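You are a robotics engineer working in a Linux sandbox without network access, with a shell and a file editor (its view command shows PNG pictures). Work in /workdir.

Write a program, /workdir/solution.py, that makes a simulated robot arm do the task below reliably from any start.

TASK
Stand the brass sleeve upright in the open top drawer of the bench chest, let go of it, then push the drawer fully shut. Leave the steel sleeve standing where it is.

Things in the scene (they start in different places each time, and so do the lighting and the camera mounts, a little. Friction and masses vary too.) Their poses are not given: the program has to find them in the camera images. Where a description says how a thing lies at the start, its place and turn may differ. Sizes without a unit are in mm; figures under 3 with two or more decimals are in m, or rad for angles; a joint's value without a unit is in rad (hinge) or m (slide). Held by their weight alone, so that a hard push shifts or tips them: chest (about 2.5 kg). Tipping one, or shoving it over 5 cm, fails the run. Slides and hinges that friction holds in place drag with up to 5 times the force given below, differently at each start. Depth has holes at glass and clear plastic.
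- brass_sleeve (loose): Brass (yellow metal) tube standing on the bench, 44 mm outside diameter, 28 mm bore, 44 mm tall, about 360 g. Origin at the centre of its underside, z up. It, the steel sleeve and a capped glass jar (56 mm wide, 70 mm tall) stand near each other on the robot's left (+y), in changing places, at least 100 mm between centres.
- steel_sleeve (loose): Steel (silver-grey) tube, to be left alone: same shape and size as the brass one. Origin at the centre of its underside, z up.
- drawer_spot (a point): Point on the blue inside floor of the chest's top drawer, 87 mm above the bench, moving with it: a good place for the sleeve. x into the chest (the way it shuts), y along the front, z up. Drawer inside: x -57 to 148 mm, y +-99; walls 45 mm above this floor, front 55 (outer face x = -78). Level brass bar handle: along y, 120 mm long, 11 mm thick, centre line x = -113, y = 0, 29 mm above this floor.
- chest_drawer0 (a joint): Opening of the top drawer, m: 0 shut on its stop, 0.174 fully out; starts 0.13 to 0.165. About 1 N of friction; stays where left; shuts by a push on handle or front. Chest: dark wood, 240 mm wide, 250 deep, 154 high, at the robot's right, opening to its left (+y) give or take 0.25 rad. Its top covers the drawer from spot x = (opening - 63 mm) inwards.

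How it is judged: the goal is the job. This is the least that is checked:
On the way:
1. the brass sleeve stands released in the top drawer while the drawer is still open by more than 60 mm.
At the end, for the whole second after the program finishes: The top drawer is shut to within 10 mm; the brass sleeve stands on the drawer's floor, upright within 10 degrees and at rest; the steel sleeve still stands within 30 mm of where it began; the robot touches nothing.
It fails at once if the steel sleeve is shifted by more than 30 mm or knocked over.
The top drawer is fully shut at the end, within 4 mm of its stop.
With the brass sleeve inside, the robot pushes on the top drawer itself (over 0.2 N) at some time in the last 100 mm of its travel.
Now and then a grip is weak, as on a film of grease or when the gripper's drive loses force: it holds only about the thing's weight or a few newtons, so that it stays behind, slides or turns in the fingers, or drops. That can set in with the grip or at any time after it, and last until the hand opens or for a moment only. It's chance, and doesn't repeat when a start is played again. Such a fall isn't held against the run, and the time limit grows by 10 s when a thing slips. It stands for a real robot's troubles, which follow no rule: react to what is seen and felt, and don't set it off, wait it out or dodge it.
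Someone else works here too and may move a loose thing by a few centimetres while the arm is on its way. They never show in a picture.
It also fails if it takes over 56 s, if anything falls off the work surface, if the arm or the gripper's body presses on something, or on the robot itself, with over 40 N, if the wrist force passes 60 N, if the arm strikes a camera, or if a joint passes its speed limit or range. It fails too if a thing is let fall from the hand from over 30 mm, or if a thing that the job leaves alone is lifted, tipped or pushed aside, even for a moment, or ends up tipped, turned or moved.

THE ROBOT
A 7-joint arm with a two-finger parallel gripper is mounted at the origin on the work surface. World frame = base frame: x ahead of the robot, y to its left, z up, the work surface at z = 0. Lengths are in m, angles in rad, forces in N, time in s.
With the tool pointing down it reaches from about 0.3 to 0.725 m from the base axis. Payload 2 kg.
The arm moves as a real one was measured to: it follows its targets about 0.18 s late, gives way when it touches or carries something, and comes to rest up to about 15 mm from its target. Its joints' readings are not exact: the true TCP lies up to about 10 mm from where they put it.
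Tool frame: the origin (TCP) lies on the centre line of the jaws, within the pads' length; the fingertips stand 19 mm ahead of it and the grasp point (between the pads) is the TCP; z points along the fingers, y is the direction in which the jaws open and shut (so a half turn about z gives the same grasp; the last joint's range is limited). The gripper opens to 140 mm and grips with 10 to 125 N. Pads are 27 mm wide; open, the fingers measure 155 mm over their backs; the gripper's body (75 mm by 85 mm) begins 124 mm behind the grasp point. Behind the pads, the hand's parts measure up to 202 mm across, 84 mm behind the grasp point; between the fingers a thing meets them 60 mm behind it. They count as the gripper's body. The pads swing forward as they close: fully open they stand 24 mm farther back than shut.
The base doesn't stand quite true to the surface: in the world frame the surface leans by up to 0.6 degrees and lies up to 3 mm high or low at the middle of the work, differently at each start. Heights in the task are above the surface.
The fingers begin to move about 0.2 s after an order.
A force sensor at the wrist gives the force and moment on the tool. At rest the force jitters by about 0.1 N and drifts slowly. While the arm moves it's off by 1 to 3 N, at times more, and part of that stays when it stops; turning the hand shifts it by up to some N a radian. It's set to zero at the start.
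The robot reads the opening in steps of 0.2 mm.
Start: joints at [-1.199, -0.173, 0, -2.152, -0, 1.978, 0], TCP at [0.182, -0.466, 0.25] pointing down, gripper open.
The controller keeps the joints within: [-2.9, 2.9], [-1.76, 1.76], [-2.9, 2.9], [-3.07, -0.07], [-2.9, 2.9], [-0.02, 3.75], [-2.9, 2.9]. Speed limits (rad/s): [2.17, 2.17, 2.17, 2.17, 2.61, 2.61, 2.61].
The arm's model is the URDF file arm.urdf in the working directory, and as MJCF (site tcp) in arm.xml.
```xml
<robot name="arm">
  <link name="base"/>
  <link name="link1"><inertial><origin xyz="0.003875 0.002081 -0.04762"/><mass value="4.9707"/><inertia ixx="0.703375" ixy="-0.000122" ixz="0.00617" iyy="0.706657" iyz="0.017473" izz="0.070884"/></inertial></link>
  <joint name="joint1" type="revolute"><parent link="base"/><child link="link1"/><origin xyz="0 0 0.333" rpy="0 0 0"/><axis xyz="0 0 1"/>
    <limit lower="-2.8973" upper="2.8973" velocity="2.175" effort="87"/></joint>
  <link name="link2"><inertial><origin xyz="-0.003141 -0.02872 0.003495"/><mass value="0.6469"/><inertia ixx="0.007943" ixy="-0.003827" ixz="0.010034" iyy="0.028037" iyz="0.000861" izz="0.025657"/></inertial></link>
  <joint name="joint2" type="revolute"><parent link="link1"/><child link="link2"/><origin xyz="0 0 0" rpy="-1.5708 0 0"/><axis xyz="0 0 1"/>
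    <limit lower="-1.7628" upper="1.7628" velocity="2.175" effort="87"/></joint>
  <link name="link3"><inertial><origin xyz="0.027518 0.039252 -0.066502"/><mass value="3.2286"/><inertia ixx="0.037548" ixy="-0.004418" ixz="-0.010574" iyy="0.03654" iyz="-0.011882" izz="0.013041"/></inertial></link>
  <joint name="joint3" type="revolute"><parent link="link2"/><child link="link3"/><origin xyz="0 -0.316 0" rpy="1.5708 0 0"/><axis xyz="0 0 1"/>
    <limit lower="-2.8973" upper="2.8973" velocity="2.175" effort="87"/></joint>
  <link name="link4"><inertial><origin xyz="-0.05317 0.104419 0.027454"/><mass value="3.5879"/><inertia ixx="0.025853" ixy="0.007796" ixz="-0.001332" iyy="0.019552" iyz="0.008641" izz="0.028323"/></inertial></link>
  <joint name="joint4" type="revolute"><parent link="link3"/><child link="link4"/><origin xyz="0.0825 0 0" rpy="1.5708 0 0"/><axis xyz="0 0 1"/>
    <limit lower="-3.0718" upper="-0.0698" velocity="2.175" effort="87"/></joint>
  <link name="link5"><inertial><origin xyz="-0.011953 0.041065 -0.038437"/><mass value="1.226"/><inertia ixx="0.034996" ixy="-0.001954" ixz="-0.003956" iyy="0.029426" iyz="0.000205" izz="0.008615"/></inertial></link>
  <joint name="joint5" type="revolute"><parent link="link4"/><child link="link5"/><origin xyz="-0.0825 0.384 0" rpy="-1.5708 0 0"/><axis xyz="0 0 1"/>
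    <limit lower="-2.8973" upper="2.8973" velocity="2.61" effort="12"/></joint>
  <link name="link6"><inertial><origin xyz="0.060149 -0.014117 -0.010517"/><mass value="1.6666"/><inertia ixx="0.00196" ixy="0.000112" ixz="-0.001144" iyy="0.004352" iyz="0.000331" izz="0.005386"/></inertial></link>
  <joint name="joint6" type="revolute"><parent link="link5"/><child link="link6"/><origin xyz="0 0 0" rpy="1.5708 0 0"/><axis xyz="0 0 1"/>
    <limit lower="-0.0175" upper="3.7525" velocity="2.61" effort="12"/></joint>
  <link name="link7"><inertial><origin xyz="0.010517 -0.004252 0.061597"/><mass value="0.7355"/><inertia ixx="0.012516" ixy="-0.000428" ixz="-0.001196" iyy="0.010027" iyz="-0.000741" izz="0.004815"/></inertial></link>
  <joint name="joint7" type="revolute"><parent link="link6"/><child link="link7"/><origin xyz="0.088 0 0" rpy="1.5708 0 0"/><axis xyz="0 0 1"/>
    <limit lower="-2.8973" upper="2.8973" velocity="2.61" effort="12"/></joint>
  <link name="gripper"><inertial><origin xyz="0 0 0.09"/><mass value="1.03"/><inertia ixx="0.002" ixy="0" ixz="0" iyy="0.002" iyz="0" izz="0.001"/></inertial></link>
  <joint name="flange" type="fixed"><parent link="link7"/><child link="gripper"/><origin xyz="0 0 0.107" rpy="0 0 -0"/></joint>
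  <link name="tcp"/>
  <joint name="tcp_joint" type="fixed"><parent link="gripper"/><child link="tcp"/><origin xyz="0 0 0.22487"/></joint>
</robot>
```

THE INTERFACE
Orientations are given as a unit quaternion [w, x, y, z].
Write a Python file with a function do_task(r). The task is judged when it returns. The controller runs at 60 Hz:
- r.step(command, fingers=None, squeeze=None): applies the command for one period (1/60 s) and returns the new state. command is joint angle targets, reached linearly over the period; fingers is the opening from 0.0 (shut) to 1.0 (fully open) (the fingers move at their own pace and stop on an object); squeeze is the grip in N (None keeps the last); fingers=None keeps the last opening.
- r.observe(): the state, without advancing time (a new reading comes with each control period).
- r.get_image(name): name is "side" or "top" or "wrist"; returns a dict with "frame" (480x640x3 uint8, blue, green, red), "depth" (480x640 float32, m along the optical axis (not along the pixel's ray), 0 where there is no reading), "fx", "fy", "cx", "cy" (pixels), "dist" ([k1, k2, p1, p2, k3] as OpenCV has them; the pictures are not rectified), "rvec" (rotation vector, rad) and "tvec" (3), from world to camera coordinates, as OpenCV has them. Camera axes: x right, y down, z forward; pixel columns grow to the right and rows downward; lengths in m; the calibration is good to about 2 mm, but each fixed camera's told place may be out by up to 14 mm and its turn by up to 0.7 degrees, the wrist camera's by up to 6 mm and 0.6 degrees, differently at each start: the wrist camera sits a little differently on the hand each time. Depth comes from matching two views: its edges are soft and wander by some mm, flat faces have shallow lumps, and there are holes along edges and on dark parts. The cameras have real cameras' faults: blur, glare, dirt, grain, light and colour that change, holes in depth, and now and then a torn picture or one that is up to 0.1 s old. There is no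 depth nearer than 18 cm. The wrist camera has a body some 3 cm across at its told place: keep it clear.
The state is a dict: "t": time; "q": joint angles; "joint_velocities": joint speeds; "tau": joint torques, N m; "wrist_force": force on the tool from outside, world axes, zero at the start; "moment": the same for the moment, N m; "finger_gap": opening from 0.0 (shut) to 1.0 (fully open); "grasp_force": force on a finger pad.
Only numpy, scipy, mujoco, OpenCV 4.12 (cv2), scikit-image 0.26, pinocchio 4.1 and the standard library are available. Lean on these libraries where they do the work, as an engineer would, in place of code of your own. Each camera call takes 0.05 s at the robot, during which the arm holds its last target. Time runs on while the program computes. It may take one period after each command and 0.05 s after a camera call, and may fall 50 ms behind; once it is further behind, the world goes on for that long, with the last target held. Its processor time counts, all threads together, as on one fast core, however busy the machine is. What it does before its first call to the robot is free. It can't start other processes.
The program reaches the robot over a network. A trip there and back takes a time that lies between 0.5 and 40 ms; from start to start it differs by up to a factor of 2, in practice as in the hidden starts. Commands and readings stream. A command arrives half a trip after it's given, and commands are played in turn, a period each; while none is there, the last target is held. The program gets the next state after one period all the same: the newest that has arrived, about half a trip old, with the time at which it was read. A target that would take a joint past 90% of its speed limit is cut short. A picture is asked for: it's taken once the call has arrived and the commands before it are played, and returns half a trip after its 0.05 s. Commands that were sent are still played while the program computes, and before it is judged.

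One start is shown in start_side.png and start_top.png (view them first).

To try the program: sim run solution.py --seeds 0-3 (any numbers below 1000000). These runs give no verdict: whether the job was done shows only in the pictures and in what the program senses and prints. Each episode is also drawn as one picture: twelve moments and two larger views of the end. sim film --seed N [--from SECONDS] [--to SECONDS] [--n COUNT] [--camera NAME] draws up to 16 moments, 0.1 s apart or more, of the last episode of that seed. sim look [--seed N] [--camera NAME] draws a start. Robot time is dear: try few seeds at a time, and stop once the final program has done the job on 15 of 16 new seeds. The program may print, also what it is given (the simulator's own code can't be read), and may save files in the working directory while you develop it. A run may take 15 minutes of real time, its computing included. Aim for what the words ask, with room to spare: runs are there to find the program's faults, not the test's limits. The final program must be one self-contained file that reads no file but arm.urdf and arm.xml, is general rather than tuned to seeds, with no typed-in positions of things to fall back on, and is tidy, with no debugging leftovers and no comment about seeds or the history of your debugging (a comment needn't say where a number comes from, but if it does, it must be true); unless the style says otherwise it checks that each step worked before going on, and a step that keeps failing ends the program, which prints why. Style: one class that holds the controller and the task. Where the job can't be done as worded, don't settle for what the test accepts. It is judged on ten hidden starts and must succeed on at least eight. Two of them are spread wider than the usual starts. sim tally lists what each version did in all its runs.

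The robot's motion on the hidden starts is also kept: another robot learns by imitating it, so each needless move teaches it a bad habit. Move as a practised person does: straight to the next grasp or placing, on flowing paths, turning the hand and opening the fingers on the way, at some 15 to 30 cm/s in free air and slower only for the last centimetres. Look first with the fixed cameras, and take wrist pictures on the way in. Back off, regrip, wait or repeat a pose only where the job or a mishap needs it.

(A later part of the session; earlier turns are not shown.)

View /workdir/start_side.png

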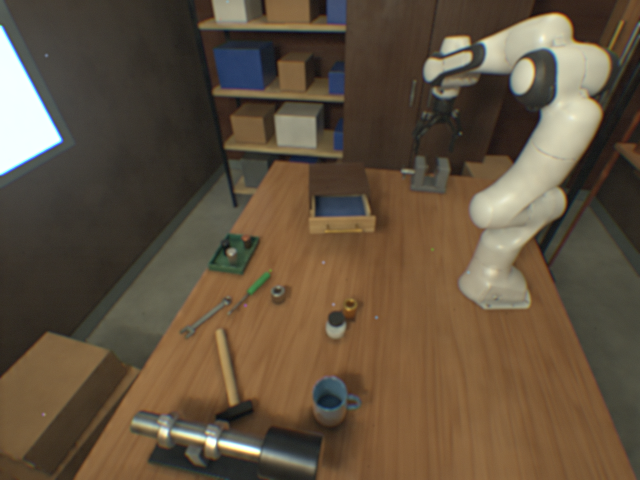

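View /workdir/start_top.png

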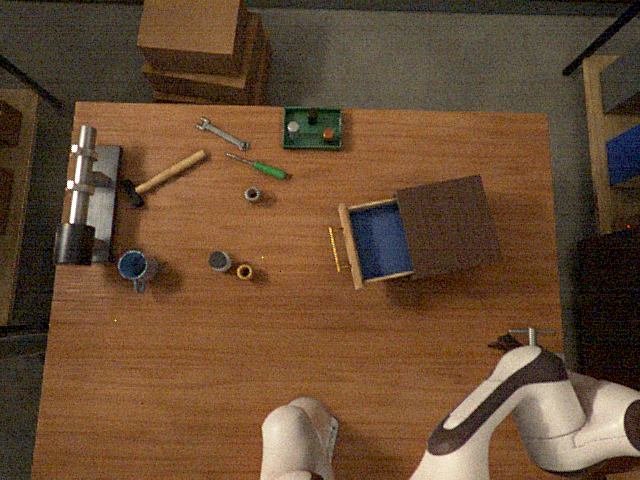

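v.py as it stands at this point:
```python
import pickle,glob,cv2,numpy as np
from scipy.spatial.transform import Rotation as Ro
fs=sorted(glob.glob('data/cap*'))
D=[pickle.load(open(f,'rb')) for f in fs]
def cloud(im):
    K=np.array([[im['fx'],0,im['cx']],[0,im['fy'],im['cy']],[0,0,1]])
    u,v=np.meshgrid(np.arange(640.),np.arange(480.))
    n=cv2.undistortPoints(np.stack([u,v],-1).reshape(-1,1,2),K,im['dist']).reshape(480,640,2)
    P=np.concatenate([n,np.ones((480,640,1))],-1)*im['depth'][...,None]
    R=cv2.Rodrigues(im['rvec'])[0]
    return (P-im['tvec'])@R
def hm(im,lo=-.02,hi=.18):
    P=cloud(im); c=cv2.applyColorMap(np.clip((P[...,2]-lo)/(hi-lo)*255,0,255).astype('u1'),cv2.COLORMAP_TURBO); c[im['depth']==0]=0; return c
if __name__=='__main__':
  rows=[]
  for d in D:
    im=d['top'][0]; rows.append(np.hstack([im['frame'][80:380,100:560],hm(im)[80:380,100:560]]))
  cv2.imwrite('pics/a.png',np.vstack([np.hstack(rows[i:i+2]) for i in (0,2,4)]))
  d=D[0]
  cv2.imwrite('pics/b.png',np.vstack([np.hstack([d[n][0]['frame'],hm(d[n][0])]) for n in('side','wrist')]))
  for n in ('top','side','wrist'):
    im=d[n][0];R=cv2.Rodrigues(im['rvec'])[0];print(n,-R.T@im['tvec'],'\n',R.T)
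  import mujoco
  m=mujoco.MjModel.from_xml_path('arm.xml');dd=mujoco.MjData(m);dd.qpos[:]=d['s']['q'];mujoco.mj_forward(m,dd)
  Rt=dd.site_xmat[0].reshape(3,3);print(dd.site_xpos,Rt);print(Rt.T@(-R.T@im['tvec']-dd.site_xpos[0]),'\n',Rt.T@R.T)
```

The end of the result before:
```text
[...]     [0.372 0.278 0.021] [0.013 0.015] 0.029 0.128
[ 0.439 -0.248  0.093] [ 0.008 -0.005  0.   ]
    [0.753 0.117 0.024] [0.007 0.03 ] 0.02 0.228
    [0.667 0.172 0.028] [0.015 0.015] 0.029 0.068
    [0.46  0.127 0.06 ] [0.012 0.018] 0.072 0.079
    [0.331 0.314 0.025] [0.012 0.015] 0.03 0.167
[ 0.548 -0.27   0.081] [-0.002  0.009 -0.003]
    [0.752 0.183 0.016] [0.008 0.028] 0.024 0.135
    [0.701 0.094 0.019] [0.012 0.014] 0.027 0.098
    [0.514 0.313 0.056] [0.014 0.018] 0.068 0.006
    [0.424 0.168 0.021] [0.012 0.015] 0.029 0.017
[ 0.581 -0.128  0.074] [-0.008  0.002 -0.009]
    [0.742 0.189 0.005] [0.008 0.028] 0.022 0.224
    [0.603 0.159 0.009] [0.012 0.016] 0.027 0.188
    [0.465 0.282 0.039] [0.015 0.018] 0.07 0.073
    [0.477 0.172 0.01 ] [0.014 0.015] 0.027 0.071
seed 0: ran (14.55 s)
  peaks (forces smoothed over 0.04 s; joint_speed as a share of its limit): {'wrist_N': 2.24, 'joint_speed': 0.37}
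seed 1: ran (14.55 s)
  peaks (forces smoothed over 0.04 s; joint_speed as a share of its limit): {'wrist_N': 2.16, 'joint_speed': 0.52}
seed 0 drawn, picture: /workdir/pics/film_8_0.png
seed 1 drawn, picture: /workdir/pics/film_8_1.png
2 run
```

```bash
cd /workdir; cat > v3.py <<'E'
from v import *
import mujoco
m=mujoco.MjModel.from_xml_path('arm.xml');dd=mujoco.MjData(m)
def fk(q):
    dd.qpos[:]=q;mujoco.mj_kinematics(m,dd);return dd.site_xpos[0].copy()
np.set_printoptions(precision=1,suppress=True,linewidth=200)
for k,f in enumerate(sorted(glob.glob('data/probe*'))):
    top,L,I=pickle.load(open(f,'rb'))
    T=[np.hstack([im['frame'],hm(im,-.02,.06 if n[:2] in('hi','mi','lo','up') else .17)]) for n,s,im in I]
    T=[cv2.resize(t,None,fx=.75,fy=.75,interpolation=cv2.INTER_AREA) for t in T]
    cv2.imwrite(f'pics/p{k}.png',np.vstack([np.hstack(T[i:i+2]) for i in range(0,10,2)]))
    if k==0:
      for x,q,s in L[::10]: print('%.2f'%s['t'],x[:3]*1e3,(fk(s['q'])-x[:3])*1e3,(s['q']-q)*1e3,s['wrist_force'],'%.1f'%(s['finger_gap']*140))
E
python3 v3.py; python3 -c "import matplotlib"
```

View /workdir/pics/p0.png

View /workdir/pics/p1.png

```text
0.13 [ 181.8 -466.1  251. ] [-0. -0.  0.] [-0.1 -1.5  0.  -1.9  0.   2.1  0.1] [-0.1  0.1 -0.1] 139.9
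0.30 [ 183.  -461.4  250.8] [-1.2 -4.7  0.2] [-5.8 10.3  0.1 11.2 -0.   0.8 11.9] [-0.2 -0.1 -0. ] 139.9
0.47 [ 186.2 -448.9  250.3] [ -2.7 -16.5   0.7] [-20.   41.4   2.5  44.9   0.   -2.   42.5] [-0.3  0.2  0.3] 107.3
0.63 [ 191.3 -429.   249.5] [ -2.4 -29.6   0.3] [-33.5  81.1   5.   84.4   0.   -4.8  72.7] [-0.4 -0.2 -1.1] 90.9
0.80 [ 198.2 -402.   248.4] [ -2.3 -39.7   0.5] [-47.3 111.9   7.1 112.5   0.   -5.5  94.2] [-0.1 -1.  -0. ] 90.9
0.97 [ 206.8 -368.4  247. ] [ -2.8 -47.4   1.9] [-63.7 133.9   9.2 130.5  -0.   -4.2 109.1] [ 1.5  0.5 -0.5] 90.9
1.13 [ 216.9 -329.1  245.3] [ -3.3 -53.7   3.4] [-83.8 150.5  11.4 139.9   0.    0.3 116.9] [-0.8  1.  -0.7] 90.9
1.30 [ 228.2 -284.9  243.5] [ -4.  -58.5   4.5] [-108.4  162.1   14.   141.    -0.     7.7  116.5] [0.2 1.  2.5] 90.9
1.47 [ 240.5 -236.6  241.5] [ -4.7 -62.1   5.3] [-138.2  165.4   17.   133.9    0.    15.2  107.1] [ 2.2  3.2 -1.8] 90.9
1.63 [ 253.7 -185.3  239.3] [ -5.6 -64.5   6. ] [-171.5  155.8   20.3  118.6    0.    19.1   89.6] [ 0.2  3.9 -1.8] 90.9
1.80 [ 267.3 -132.   237.1] [ -6.6 -65.8   6.5] [-203.6  128.8   23.2   95.5    0.    15.7   68. ] [-0.   4.8  2.2] 90.9
1.97 [281.1 -78.  234.8] [ -7.2 -66.1   6.5] [-226.2   84.1   24.8   66.1    0.     3.9   50.2] [1.2 6.3 0.7] 90.9
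2.13 [294.9 -24.3 232.6] [ -7.6 -65.1   6.2] [-230.7   28.1   25.    33.     0.   -13.5   44.5] [-1.1  7.6 -0.8] 90.9
2.30 [308.2  27.9 230.4] [-11.2 -62.    6.3] [-215.7  -31.4   25.     0.9    0.   -41.8   53.5] [3.2 6.2 0.1] 90.9
2.47 [320.9  77.5 228.4] [-14.9 -58.8   6.9] [-187.1  -98.5   25.   -41.4    0.   -52.7   71.6] [0.6 5.  0.4] 90.9
2.63 [332.7 123.5 226.4] [-18.5 -55.3   3.4] [-154.2 -142.6   25.   -86.     0.   -41.9   90.4] [0.  6.7 0.8] 90.9
2.80 [343.3 164.9 224.7] [-19.2 -50.9   2.4] [-124.1 -154.3   25.  -106.7    0.   -29.4  103.5] [-1.4  5.9  2.1] 90.9
2.97 [352.5 200.8 223.2] [-18.1 -45.3   2.4] [ -99.1 -145.2   24.9 -110.4   -0.   -17.8  108.1] [-3.   6.8  0.1] 90.9
3.20 [360.1 230.5 222. ] [-14.2 -30.2   0.3] [-63.2 -99.3  24.6 -85.7   0.   -5.3  94. ] [-0.3  6.9 -1.8] 90.9
3.37 [366.  253.3 221. ] [-13.5 -30.6   0.2] [-60.5 -95.3  22.9 -86.9   0.   -2.8  88.4] [-3.3  6.3 -1.1] 90.9
3.53 [369.9 268.8 220.4] [-11.9 -23.7   0.6] [-47.1 -78.7  22.7 -73.8   0.    0.3  75.4] [-5.3  7.  -0.6] 90.9
3.70 [371.9 276.7 220. ] [ -9.7 -14.6  -0.1] [-33.1 -53.   22.6 -52.3   0.    1.6  57.7] [-2.9  6.5 -1.4] 90.9
3.87 [372.2 277.7 220. ] [-6.8 -6.5 -1.2] [-21.9 -26.9  21.8 -29.3   0.    1.6  38.5] [-3.2  7.1 -0.8] 90.9
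4.03 [372.2 277.7 220. ] [-4.9 -4.2 -1.5] [-19.2 -16.8  20.3 -20.1  -0.    1.6  29.9] [-3.1  6.9 -0.2] 90.9
4.20 [372.2 277.7 220. ] [-4.1 -4.3 -1.1] [-19.2 -16.1  19.  -18.7   0.    1.6  26.6] [-3.   6.5 -0.2] 90.9
4.37 [372.2 277.7 220. ] [-4.  -4.3 -1. ] [-19.1 -16.1  18.7 -18.4   0.    1.6  25.7] [-3.1  6.5 -0.2] 90.9
4.53 [372.2 277.7 220. ] [-4.  -4.3 -1. ] [-19.1 -16.1  18.8 -18.4  -0.    1.6  25.6] [-3.2  6.8 -0.4] 90.9
4.77 [372.2 277.7 217.2] [-4.  -4.3  1.8] [-19.1 -18.6  18.8 -13.5   0.   -5.8  25.5] [-3.1  7.1 -0.5] 90.9
4.93 [372.2 277.7 197.4] [-3.7 -4.1 20.6] [-19.  -35.5  18.8  20.   -0.  -56.9  25.5] [-3.7  6.2  0.4] 90.9
5.10 [372.2 277.7 168.2] [-0.5 -1.6 38.5] [ -19.   -48.8   18.8   54.8    0.  -103.6   25.5] [-2.6  7.4  1.2] 90.9
5.27 [372.2 277.7 145.4] [ 1.  -0.4 33.3] [-19.  -41.4  18.8  50.4   0.  -95.1  25.5] [-2.2  6.8 -1.4] 90.9
5.43 [372.2 277.7 140. ] [ 0.5 -0.6 10.9] [-19.   -7.9  18.8  25.4   0.  -43.6  25.5] [-2.6  6.1 -2.5] 90.9
5.60 [372.2 277.7 140. ] [ 0.3 -0.7  0.2] [-19.   10.7  18.8  15.9   0.  -19.2  25.5] [-3.1  7.  -1. ] 90.9
5.77 [372.2 277.7 140. ] [ 0.8 -0.3  0.2] [-18.9  11.1  18.7  15.8   0.  -16.9  25.5] [-3.4  6.7 -0.2] 90.9
6.00 [372.2 277.7 139.2] [ 0.9 -0.2  1.1] [-18.9   9.8  18.8  16.8  -0.  -18.6  25.5] [-3.6  6.3  0.2] 90.9
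6.17 [372.2 277.7 127. ] [ 1.2 -0.  13.3] [-18.9 -10.2  18.8  30.1   0.  -50.7  25.5] [-3.2  6.3  0.3] 90.9
6.33 [372.2 277.7 108. ] [ 1.4  0.2 26.4] [-18.9 -38.5  18.7  36.7   0.  -80.1  25.5] [-3.5  6.7  0.1] 90.9
6.50 [372.2 277.7  95.8] [ 0.6 -0.2 21.5] [-18.8 -35.7  18.7  25.8   0.  -65.8  25.5] [-2.4  5.7 -0.7] 90.9
6.67 [372.2 277.7  95. ] [-0.1 -0.6  6. ] [-18.8  -6.   18.7  13.9   0.  -29.   25.5] [-3.4  6.1 -0.1] 90.9
6.83 [372.2 277.7  95. ] [ 0.1 -0.4  1.4] [-18.8   5.   18.7  13.1   0.  -19.   25.5] [-2.7  6.7 -0.7] 90.9
7.00 [372.2 277.7  95. ] [ 0.3 -0.2  1.4] [-18.8   5.   18.7  13.1  -0.  -18.1  25.5] [-2.5  6.8  0.2] 90.9
7.23 [372.2 278.7 100.9] [ 0.4 -1.2 -4.5] [-20.6  14.8  18.7   6.1   0.   -1.1  23.8] [-2.5  6.5  0.1] 90.9
7.40 [372.2 283.2 127.1] [  0.6  -4.9 -29.5] [-27.1  51.8  18.7 -27.6   0.   72.   16. ] [-2.8  5.8 -1.1] 74.9
7.57 [372.2 289.6 163.7] [  1.7  -7.  -49.9] [-31.7  72.2  18.8 -63.5   0.  132.8   5.2] [-3.9  5.6 -2. ] 44.2
7.73 [372.2 295.2 195.7] [  3.3  -5.8 -45.6] [-31.3  53.4  18.8 -69.6   0.  124.8  -4. ] [-3.7  5.5  1.7] 44.0
7.90 [372.2 297.6 209.9] [  3.7  -2.7 -22.2] [-26.4  18.5  18.7 -42.6   0.   70.3  -8.1] [-3.5  6.7  1.5] 44.0
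8.07 [372.2 297.7 210. ] [ 3.2 -0.4 -2.7] [-22.   -2.7  18.7 -13.1   0.   23.8  -8.1] [-4.1  8.   1.3] 44.0
8.23 [372.2 297.7 210. ] [ 2.8 -0.8 -1.2] [-21.6  -3.8  18.   -9.8   0.   16.9  -8.1] [-3.   7.  -0.2] 44.0
8.40 [372.2 297.7 210. ] [ 2.7 -1.2 -1.3] [-21.5  -3.9  17.4  -9.8   0.   15.8  -8.1] [-2.8  6.5  0.2] 44.0
8.63 [373.7 289.6 210. ] [ 1.2  6.7 -1.3] [-6.2  7.7 17.2  2.2 -0.  15.2  7.2] [-3.4  6.9  0.3] 44.0
8.80 [378.6 262.7 210. ] [-2.5 30.  -1.6] [44.7 44.  11.  38.8  0.  11.3 59.9] [-3.5  7.2 -0.2] 44.0
8.97 [386.5 220.1 210. ] [-2.6 54.2 -2.2] [ 97.5  86.5   5.7  80.1   0.    5.1 122.1] [-3.7  7.3 -0.4] 44.0
9.13 [396.3 167.  210. ] [-0.3 66.5 -2.2] [134.7 100.8  -0.8  91.9   0.    2.5 161.2] [-3.5  8.1  0.8] 44.0
9.30 [406.9 109.8 210. ] [ 1.2 68.6 -1. ] [155.1  83.5  -7.5  76.1   0.    0.3 181.1] [-1.5  8.1  0.2] 44.0
9.53 [417.   55.3 210. ] [ 4.4 41.9  0.3] [105.8  41.  -12.9  38.7   0.   -1.4 131.4] [-3.4  4.  -0.4] 44.0
9.70 [425.3  10.2 210. ] [ 0.5 48.3  0.1] [124.2  17.3 -13.9  16.8  -0.   -3.  145.6] [-2.2  6.8  1. ] 44.0
9.87 [430.9 -20.2 210. ] [-1.5 37.3  0.1] [ 98.2  -1.6 -13.9  -0.5   0.   -4.8 118.4] [-1.4  6.   0.6] 44.0
10.03 [433.1 -32.1 210. ] [-3.6 15.7  0.1] [ 47.5 -10.9 -13.9  -9.   -0.   -5.6  67.9] [-2.1  4.8  0. ] 44.0
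10.20 [433.1 -32.2 210. ] [-4.4  1.6  0.1] [ 14.7 -11.  -13.9  -9.   -0.   -5.6  32.5] [-2.3  5.7  0.7] 44.0
10.37 [433.1 -32.2 210. ] [-4.5  1.5  0.1] [ 12.6 -11.  -11.9  -9.    0.   -5.6  28.1] [-2.7  6.2  0.1] 44.0
10.53 [433.1 -32.2 210. ] [-4.4  2.6  0.1] [ 12.6 -11.   -8.6  -9.    0.   -5.6  28. ] [-2.4  6.6 -0.1] 44.0
10.77 [433.1 -39.3 210. ] [-4.4  9.8  0.1] [ 28.8 -12.8  -8.3 -10.7   0.   -5.7  44.2] [-2.6  6.9 -0.1] 44.0
10.93 [433.1 -61.8 210. ] [-4.8 27.2  0.1] [ 68.  -21.   -8.3 -18.4   0.   -6.3  83.2] [-2.6  7.8  0.6] 44.0
11.10 [433.1 -93.8 210. ] [-6.3 39.5 -0.1] [ 93.8 -37.5  -8.4 -34.2   0.   -6.6 110.8] [-3.6  7.1  0.5] 44.0
11.27 [ 433.1 -126.7  210. ] [-7.4 41.4  0.2] [ 94.  -52.3  -8.3 -48.7   0.   -5.1 113.9] [-2.2  6.7  0.2] 44.0
11.43 [ 433.1 -151.7  210. ] [-8.  33.4  0.3] [ 72.6 -54.6  -8.3 -51.7   0.   -3.3  94.5] [-3.9  5.  -1.3] 44.0
11.60 [ 433.1 -162.1  210. ] [-8.2 17.7 -0.1] [ 37.8 -40.6  -8.3 -39.7   0.   -2.4  59.8] [-4.3  6.  -0.3] 44.0
11.77 [ 433.1 -162.2  210. ] [-7.5  5.3 -0.8] [ 12.6 -23.4  -8.3 -24.5   0.   -2.3  33. ] [-2.6  5.9  0.1] 44.0
11.93 [ 433.1 -162.2  210. ] [-6.5  4.2 -1.1] [ 10.6 -18.3  -7.8 -20.1   0.   -2.4  28.9] [-2.6  6.   0.1] 44.0
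12.10 [ 433.1 -162.2  210. ] [-6.1  4.6 -0.9] [ 10.6 -18.2  -6.7 -19.5  -0.   -2.3  28.9] [-2.7  6.4 -0.2] 44.0
12.33 [ 433.1 -168.4  210. ] [-6.  10.8 -0.8] [ 23.1 -24.9  -6.5 -26.2   0.   -2.3  41. ] [-2.7  6.   0.1] 44.0
12.50 [ 433.1 -183.3  210. ] [-6.1 22.  -0.3] [ 45.  -39.8  -6.5 -40.1  -0.   -2.1  61.9] [-3.4  7.5  1.2] 19.7
12.67 [ 433.1 -192.1  210. ] [-6.7 18.   0.4] [ 35.7 -39.7  -6.6 -39.    0.   -1.8  53.9] [-2.5  6.4  1.6] 14.0
12.83 [ 433.1 -192.2  210. ] [-7.   7.1 -0.1] [ 13.9 -26.2  -6.6 -26.4   0.   -1.9  33.5] [-2.5  5.8  0.1] 14.0
13.00 [ 433.1 -192.2  210. ] [-6.3  5.2 -0.8] [ 10.5 -19.8  -6.5 -21.6  -0.   -1.8  29.3] [-2.5  6.1  0.1] 14.0
13.17 [ 433.1 -192.2  210. ] [-6.1  5.1 -0.7] [ 10.5 -19.2  -6.4 -20.8   0.   -1.8  28.9] [-2.9  6.8  0.4] 14.0
Traceback (most recent call last):
  File "<string>", line 1, in <module>
    import matplotlib
ModuleNotFoundError: No module named 'matplotlib'
```

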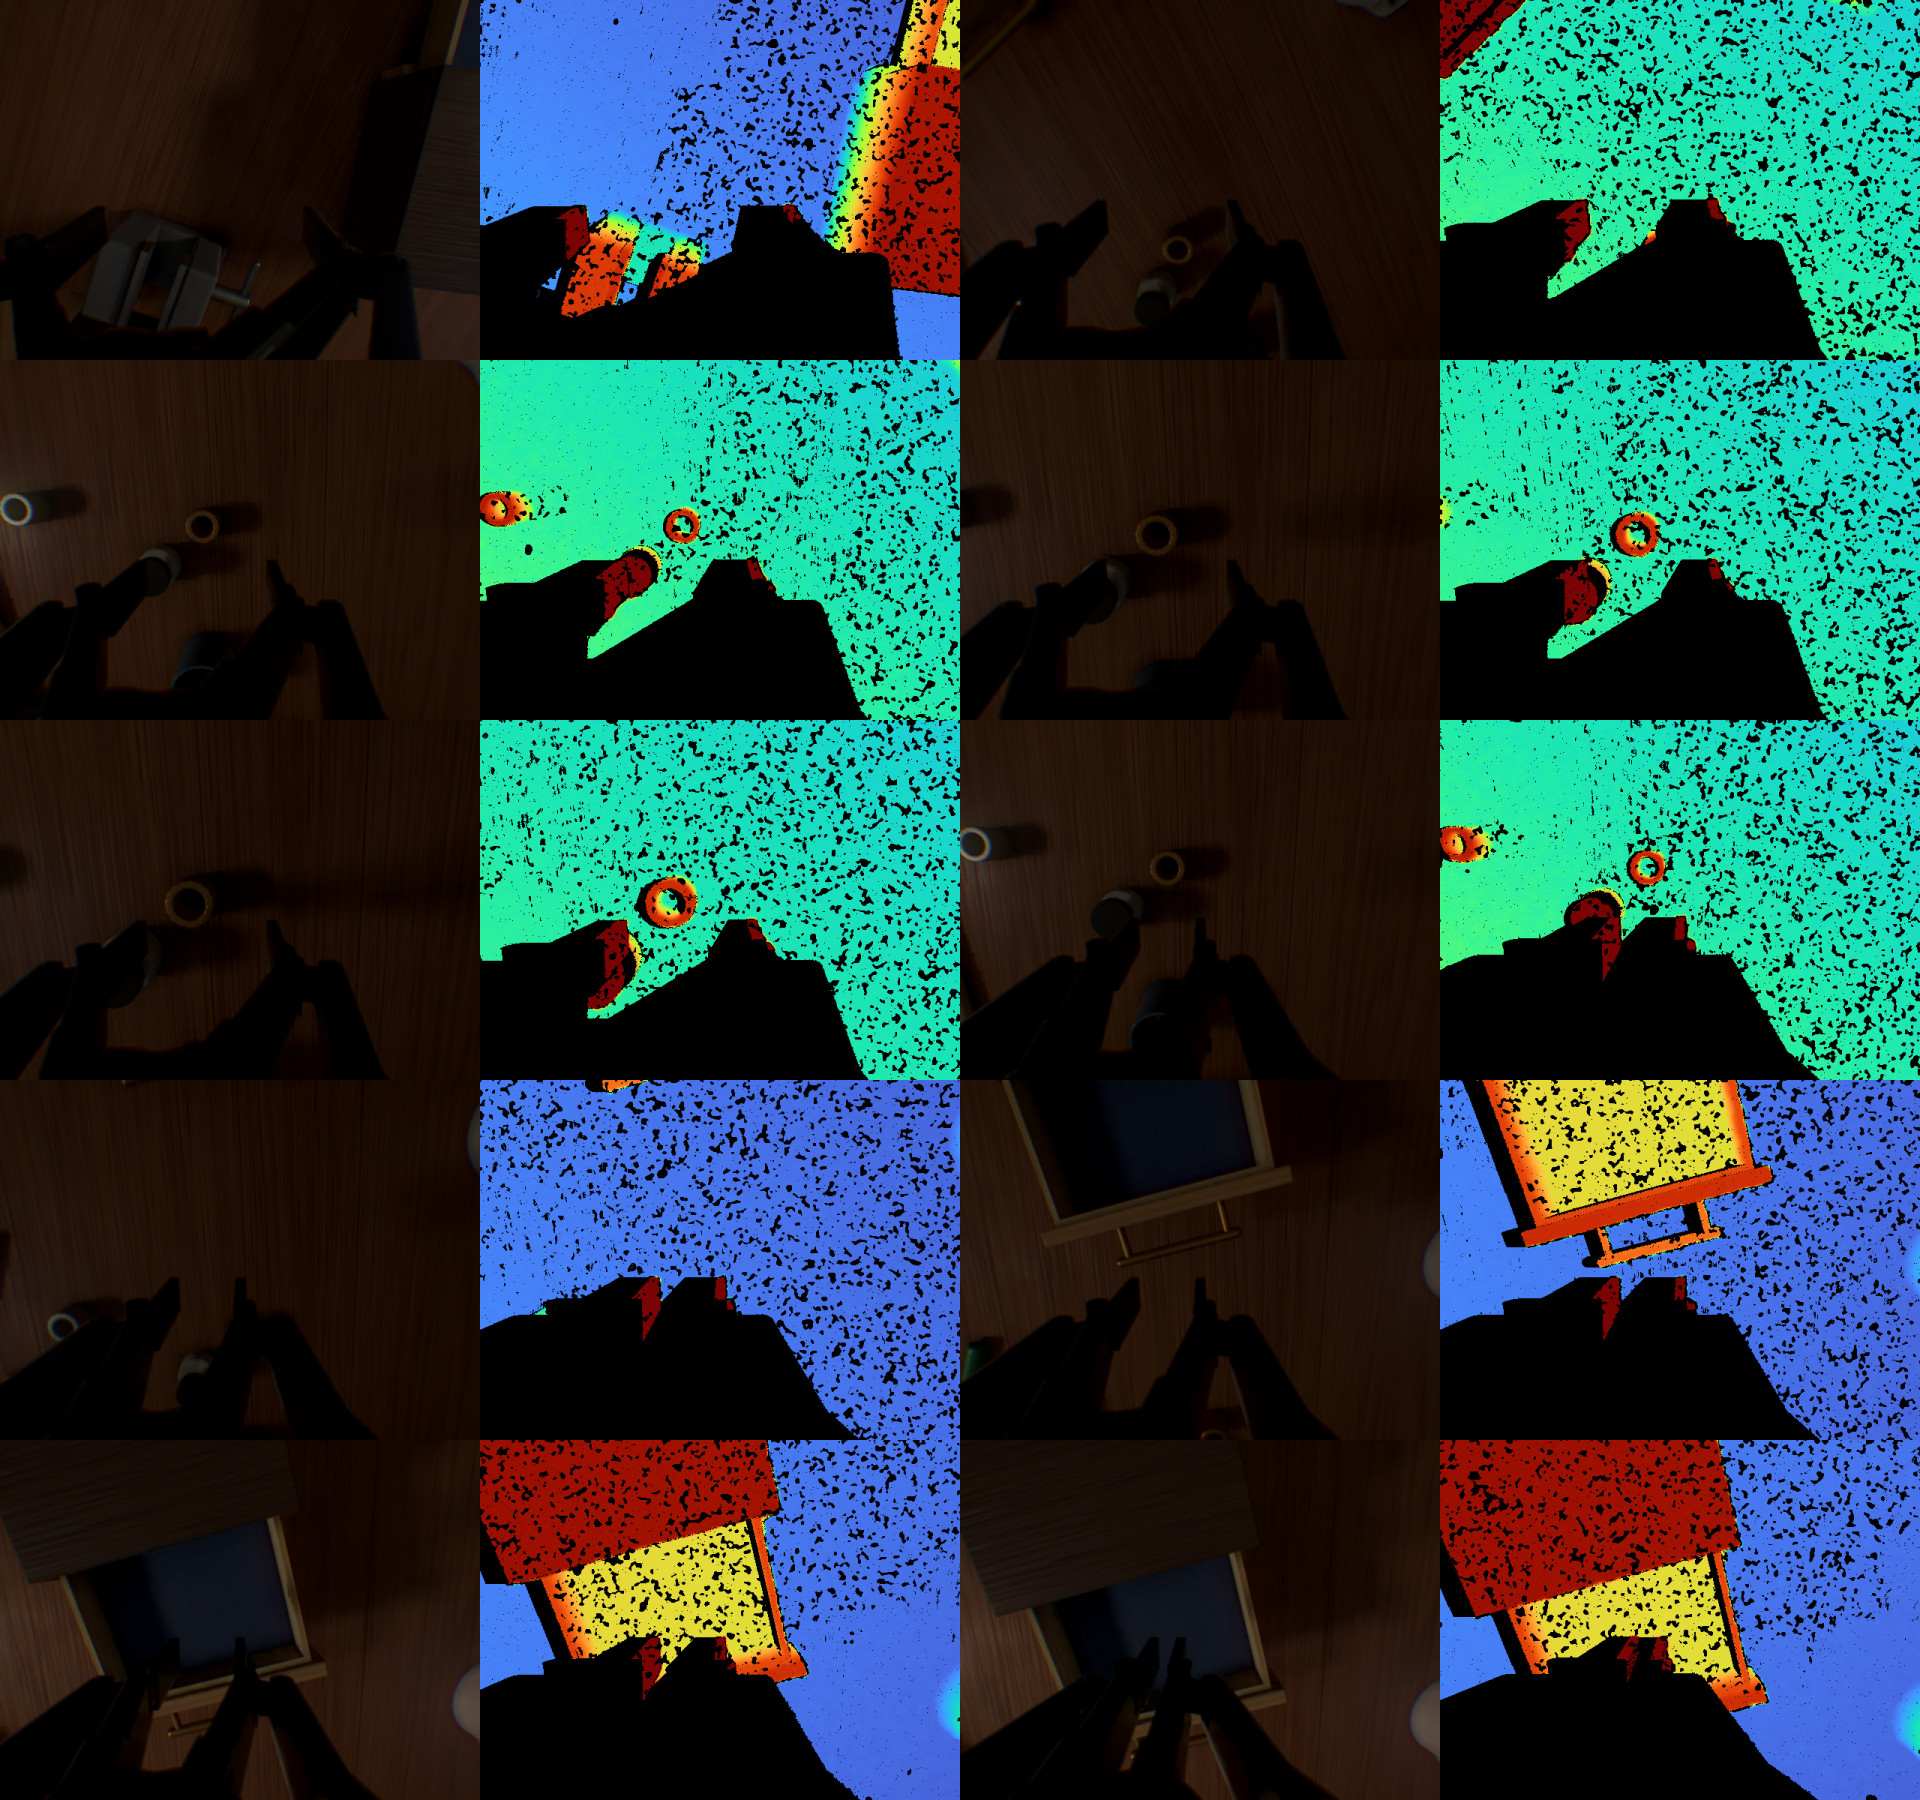

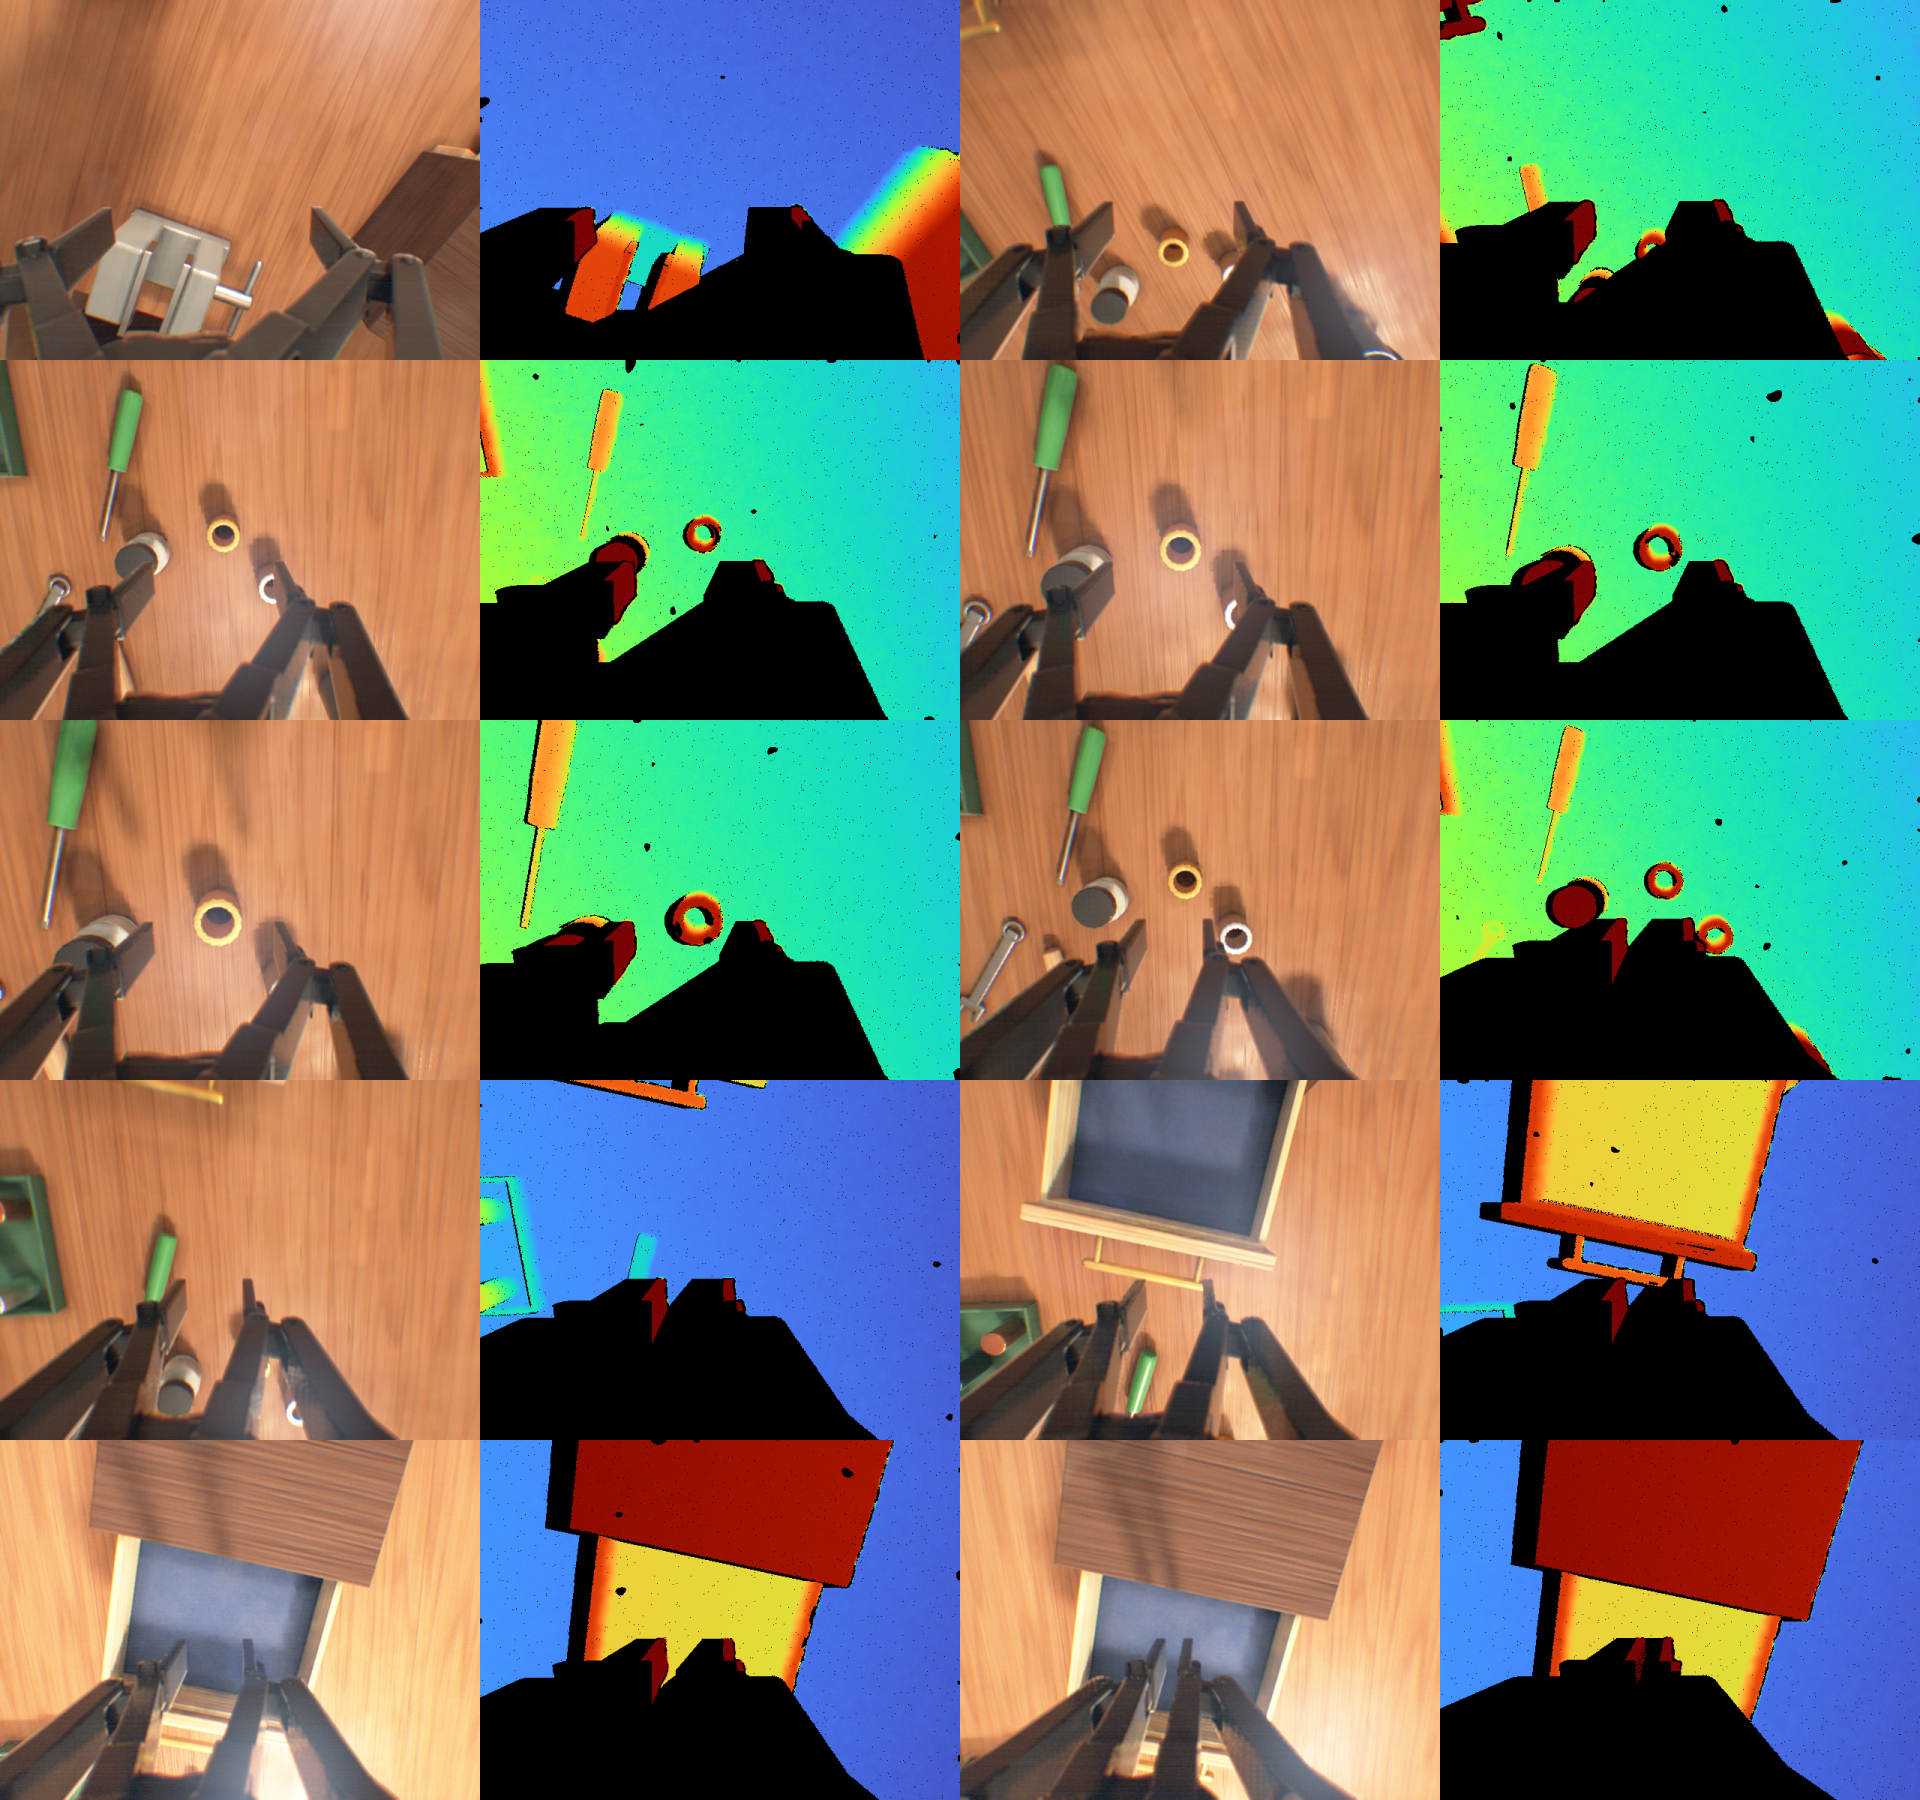

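```bash
cd /workdir; cat > v4.py <<'E'
from v import *
import mujoco
m=mujoco.MjModel.from_xml_path('arm.xml');dd=mujoco.MjData(m)
def fk(q):
    dd.qpos[:]=q;mujoco.mj_kinematics(m,dd);return dd.site_xpos[0].copy(),dd.site_xmat[0].reshape(3,3).copy()
np.set_printoptions(precision=1,suppress=True,linewidth=200)
def tips(im,s,name):
    p,R=fk(s['q']);P=((cloud(im)-p)@R)[(im['depth']>0)&(im['depth']<.235)]*1e3
    Rc=cv2.Rodrigues(im['rvec'])[0];c=R.T@(-Rc.T@im['tvec']-p)*1e3
    o=[]
    for sg in(1,-1):
        Q=P[(P[:,1]*sg>0)&(abs(P[:,0])<30)]
        o.append(np.r_[len(Q),np.percentile(Q[:,0],[5,25]),sg*np.percentile(sg*Q[:,1],[10,50,90]),np.percentile(Q[:,2],[50,95])])
    print(name,'%.0f'%(s['finger_gap']*140),c,*o)
    return P
V=[]
for d in D:
    for im in d['wrist']: P=tips(im,d['s'],'cap')
for k,f in enumerate(sorted(glob.glob('data/probe*'))):
    top,L,I=pickle.load(open(f,'rb'))
    for n,s,im in I:
        P=tips(im,s,n)
        if n in('w0','hi','up'):
            c=np.zeros((300,640,3),'u1')
            for x,y,z in P: 
                cv2.circle(c,(int(320+y*3.5),int(60+x*3)),0,(0,255,0));cv2.circle(c,(int(320+y*3.5),int(220+z*3)),0,(0,255,255))
            c[60]=c[220]=c[:,320]=90;V.append(c)
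    t=np.array([s['t'] for x,q,s in L]);X=np.array([x[:3] for x,q,s in L]);M=np.array([fk(s['q'])[0] for x,q,s in L])
    tt=np.arange(t[0],t[-1],1/60);X=X[np.searchsorted(t,tt+1e-4)-1];M=np.c_[[np.interp(tt,t,M[:,i]) for i in range(3)]].T
    from scipy.signal import lfilter
    best=[]
    for dl in range(0,12):
      for tau in np.arange(.02,.2,.01):
        a=1/60/(tau+1/60);Y=lfilter([a],[1,a-1],X-X[0],axis=0)+X[0];Y=np.r_[[X[0]]*dl,Y][:len(X)] if dl else Y
        best.append((np.std(np.diff(Y-M,axis=0))*60e3,np.sqrt(np.mean((Y-M)**2))*1e3,dl,tau))
    print(sorted(best)[:3])
cv2.imwrite('pics/a.png',np.vstack([np.hstack(V[:3]),np.hstack(V[3:])]))
E
python3 v4.py
```

View /workdir/pics/a.png

```text
cap 140 [ -72.4  -23.3 -204.4] [1745.    -9.4   -5.2   68.6   69.2   71.6  -22.3   -3.8] [382.   -8.4  -8.  -71.1 -72.5 -76.9 -21.2  -6.3]
cap 140 [ -72.4  -23.3 -204.4] [1759.    -9.1   -4.9   68.6   69.2   71.7  -21.9   -4.4] [383.   -8.3  -7.8 -70.9 -72.6 -77.6 -20.6  -0.7]
cap 140 [ -72.4  -23.3 -204.4] [1537.    -8.9   -4.7   67.8   68.4   72.6  -23.5   -4.7] [404.   -9.6  -9.2 -71.2 -72.8 -77.4 -21.3  -7.5]
cap 140 [ -72.4  -23.3 -204.4] [1494.    -9.    -4.5   67.7   68.4   72.   -24.    -7.4] [393.   -9.8  -9.3 -71.4 -72.7 -77.2 -21.3  -4.5]
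cap 140 [ -72.4  -23.3 -204.4] [1332.   -10.7   -6.4   72.8   73.5   76.9  -22.3   -6.7] [283.  -11.4 -10.9 -65.8 -68.2 -72.9 -21.   -0.2]
cap 140 [ -72.4  -23.3 -204.4] [1496.   -10.7   -6.6   72.6   73.2   75.4  -23.7   -8.3] [229.  -11.  -10.7 -65.8 -67.4 -72.9 -23.1   2.8]
cap 140 [ -72.4  -23.3 -204.4] [1324.   -13.1   -8.8   69.4   70.3   73.7  -24.7   -6.4] [337.  -12.7 -12.4 -70.3 -72.1 -77.4 -20.3  -2.2]
cap 140 [ -72.4  -23.3 -204.4] [1304.   -13.    -9.2   69.3   70.1   73.4  -24.1   -5.9] [327.  -12.9 -12.5 -70.1 -72.  -76.5 -20.   -4.3]
cap 140 [ -72.4  -23.3 -204.4] [1318.   -18.4  -12.6   67.5   68.2   70.7  -21.    -2.5] [292.  -17.3 -16.6 -71.7 -72.8 -76.8 -18.3  -5.9]
cap 140 [ -72.4  -23.3 -204.4] [1486.   -18.4  -14.1   67.2   68.    70.5  -23.1   -5.6] [250.  -17.2 -16.5 -71.4 -73.9 -79.  -16.6   2.3]
cap 140 [ -72.4  -23.3 -204.4] [1843.   -13.6  -10.    69.5   70.1   72.9  -19.8   -2.3] [338.  -14.3 -13.8 -70.  -71.5 -76.  -17.5  -0. ]
cap 140 [ -72.4  -23.3 -204.4] [1864.   -13.8  -10.    69.5   70.1   72.8  -20.1   -2.5] [346.  -14.6 -14.2 -70.1 -71.4 -76.  -19.9  -1. ]
w0 140 [ -72.4  -23.3 -204.4] [1532.   -10.7   -5.5   72.8   73.4   76.3  -24.6   -7.5] [245.  -11.3 -10.9 -65.7 -67.9 -72.5 -21.2   0.2]
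him 91 [ -70.6  -23.2 -204.3] [1420.    -8.3   -6.5   48.1   49.    52.9  -16.9    5.9] [323.   -9.4  -9.  -42.5 -45.1 -48.8 -15.3   7.6]
hi 91 [ -72.4  -23.3 -204.4] [1507.   -10.5   -8.7   48.5   49.2   53.2  -18.9    4.3] [335.  -10.8 -10.5 -42.  -44.5 -51.9 -17.8   6.8]
mid 91 [ -72.4  -23.4 -204.4] [1467.   -10.2   -6.8   48.6   49.2   52.1  -19.3    5.2] [316.  -11.2 -10.7 -42.3 -45.5 -52.7 -19.3   7.3]
low 91 [ -72.4  -23.3 -204.4] [1569.   -10.4   -8.3   48.7   49.3   52.7  -17.6    5.5] [331.  -10.9 -10.4 -42.  -45.5 -53.6 -19.4   8.9]
up 44 [ -72.4  -23.4 -204.4] [1233.   -11.    -8.6   25.3   25.8   28.9  -16.2   10.3] [453.  -11.  -10.6 -19.3 -22.5 -28.9 -19.7  11.9]
frontm 44 [ -75.4  -22.8 -204.4] [1402.   -13.8  -12.3   25.8   26.3   29.9  -16.     8.4] [448.  -13.8 -13.5 -18.7 -22.3 -27.1 -17.   10.5]
front 44 [ -72.4  -23.4 -204.4] [1367.   -10.7   -9.6   25.3   25.8   29.7  -16.6    8.9] [399.  -11.  -10.6 -19.1 -22.9 -28.7 -19.8  10.9]
over 44 [ -72.4  -23.3 -204.4] [1236.   -10.7   -9.4   25.2   25.9   29.9  -15.6    9.2] [324.  -10.8 -10.3 -19.5 -23.4 -28.9 -18.9  11.7]
closed 14 [ -72.4  -23.3 -204.4] [566.  -11.1 -10.6  10.5  11.7  16.4 -18.4  11.1] [507.  -10.5 -10.2  -4.8  -8.8 -14.  -16.8  10.2]
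[(np.float64(10.222503866986424), np.float64(4.073024001870504), 9, np.float64(0.06)), (np.float64(10.226777499311583), np.float64(4.133807150153659), 8, np.float64(0.07999999999999999)), (np.float64(10.235068232925915), np.float64(4.251958650992239), 9, np.float64(0.06999999999999999))]
w0 140 [ -72.4  -23.3 -204.4] [1517.    -9.1   -5.    67.8   68.5   72.4  -23.6   -4.4] [400.  -10.1  -9.3 -71.3 -72.8 -76.9 -20.7  -7.3]
him 91 [ -70.7  -22.7 -204.3] [1605.    -7.3   -5.1   43.5   44.1   47.8  -17.1    4.4] [383.   -8.3  -8.1 -47.4 -50.1 -54.2 -15.5   6.2]
hi 91 [ -72.4  -23.4 -204.4] [1642.    -9.3   -7.4   43.3   43.8   47.6  -17.6    4.2] [378.  -10.   -9.6 -47.6 -50.4 -55.2 -17.2   8. ]
mid 91 [ -72.4  -23.4 -204.4] [1644.    -9.5   -7.3   43.3   44.    48.   -16.7    4.4] [412.   -9.9  -9.5 -47.8 -50.5 -55.7 -15.7   7.7]
low 91 [ -72.4  -23.4 -204.4] [2015.    -9.5   -5.8   43.5   44.1  101.   -13.    14.3] [390.   -9.9  -9.6 -47.7 -50.4 -54.2 -16.    7.2]
up 44 [ -72.4  -23.4 -204.4] [1310.    -9.6   -8.8   19.6   20.3   24.7  -17.3    8.6] [460.   -9.8  -9.5 -24.8 -28.1 -34.7 -18.    9.9]
frontm 44 [ -75.6  -23.1 -204.4] [1307.   -12.8  -12.1   19.9   20.5   24.7  -17.3    8.3] [453.  -13.4 -13.  -24.6 -27.8 -33.8 -18.    8.7]
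front 44 [ -72.4  -23.3 -204.4] [1310.    -9.8   -9.1   19.6   20.3   24.6  -17.4    8.3] [442.   -9.6  -9.2 -24.8 -28.  -34.4 -16.9   9.5]
over 44 [ -72.4  -23.3 -204.4] [1304.    -9.8   -8.9   19.5   20.2   24.7  -17.5    9.1] [466.   -9.5  -9.2 -24.9 -28.3 -34.5 -15.7   8.9]
closed 14 [ -72.4  -23.3 -204.4] [658.  -10.7 -10.2   5.    6.1  10.7 -16.8   9.6] [548.   -9.6  -9.2  -9.9 -13.8 -19.2 -19.   12.3]
[(np.float64(11.241559561662731), np.float64(4.002822524272564), 9, np.float64(0.06)), (np.float64(11.32971144406668), np.float64(4.420105675841779), 9, np.float64(0.06999999999999999)), (np.float64(11.345407133352392), np.float64(4.149497770543346), 8, np.float64(0.07999999999999999))]
```

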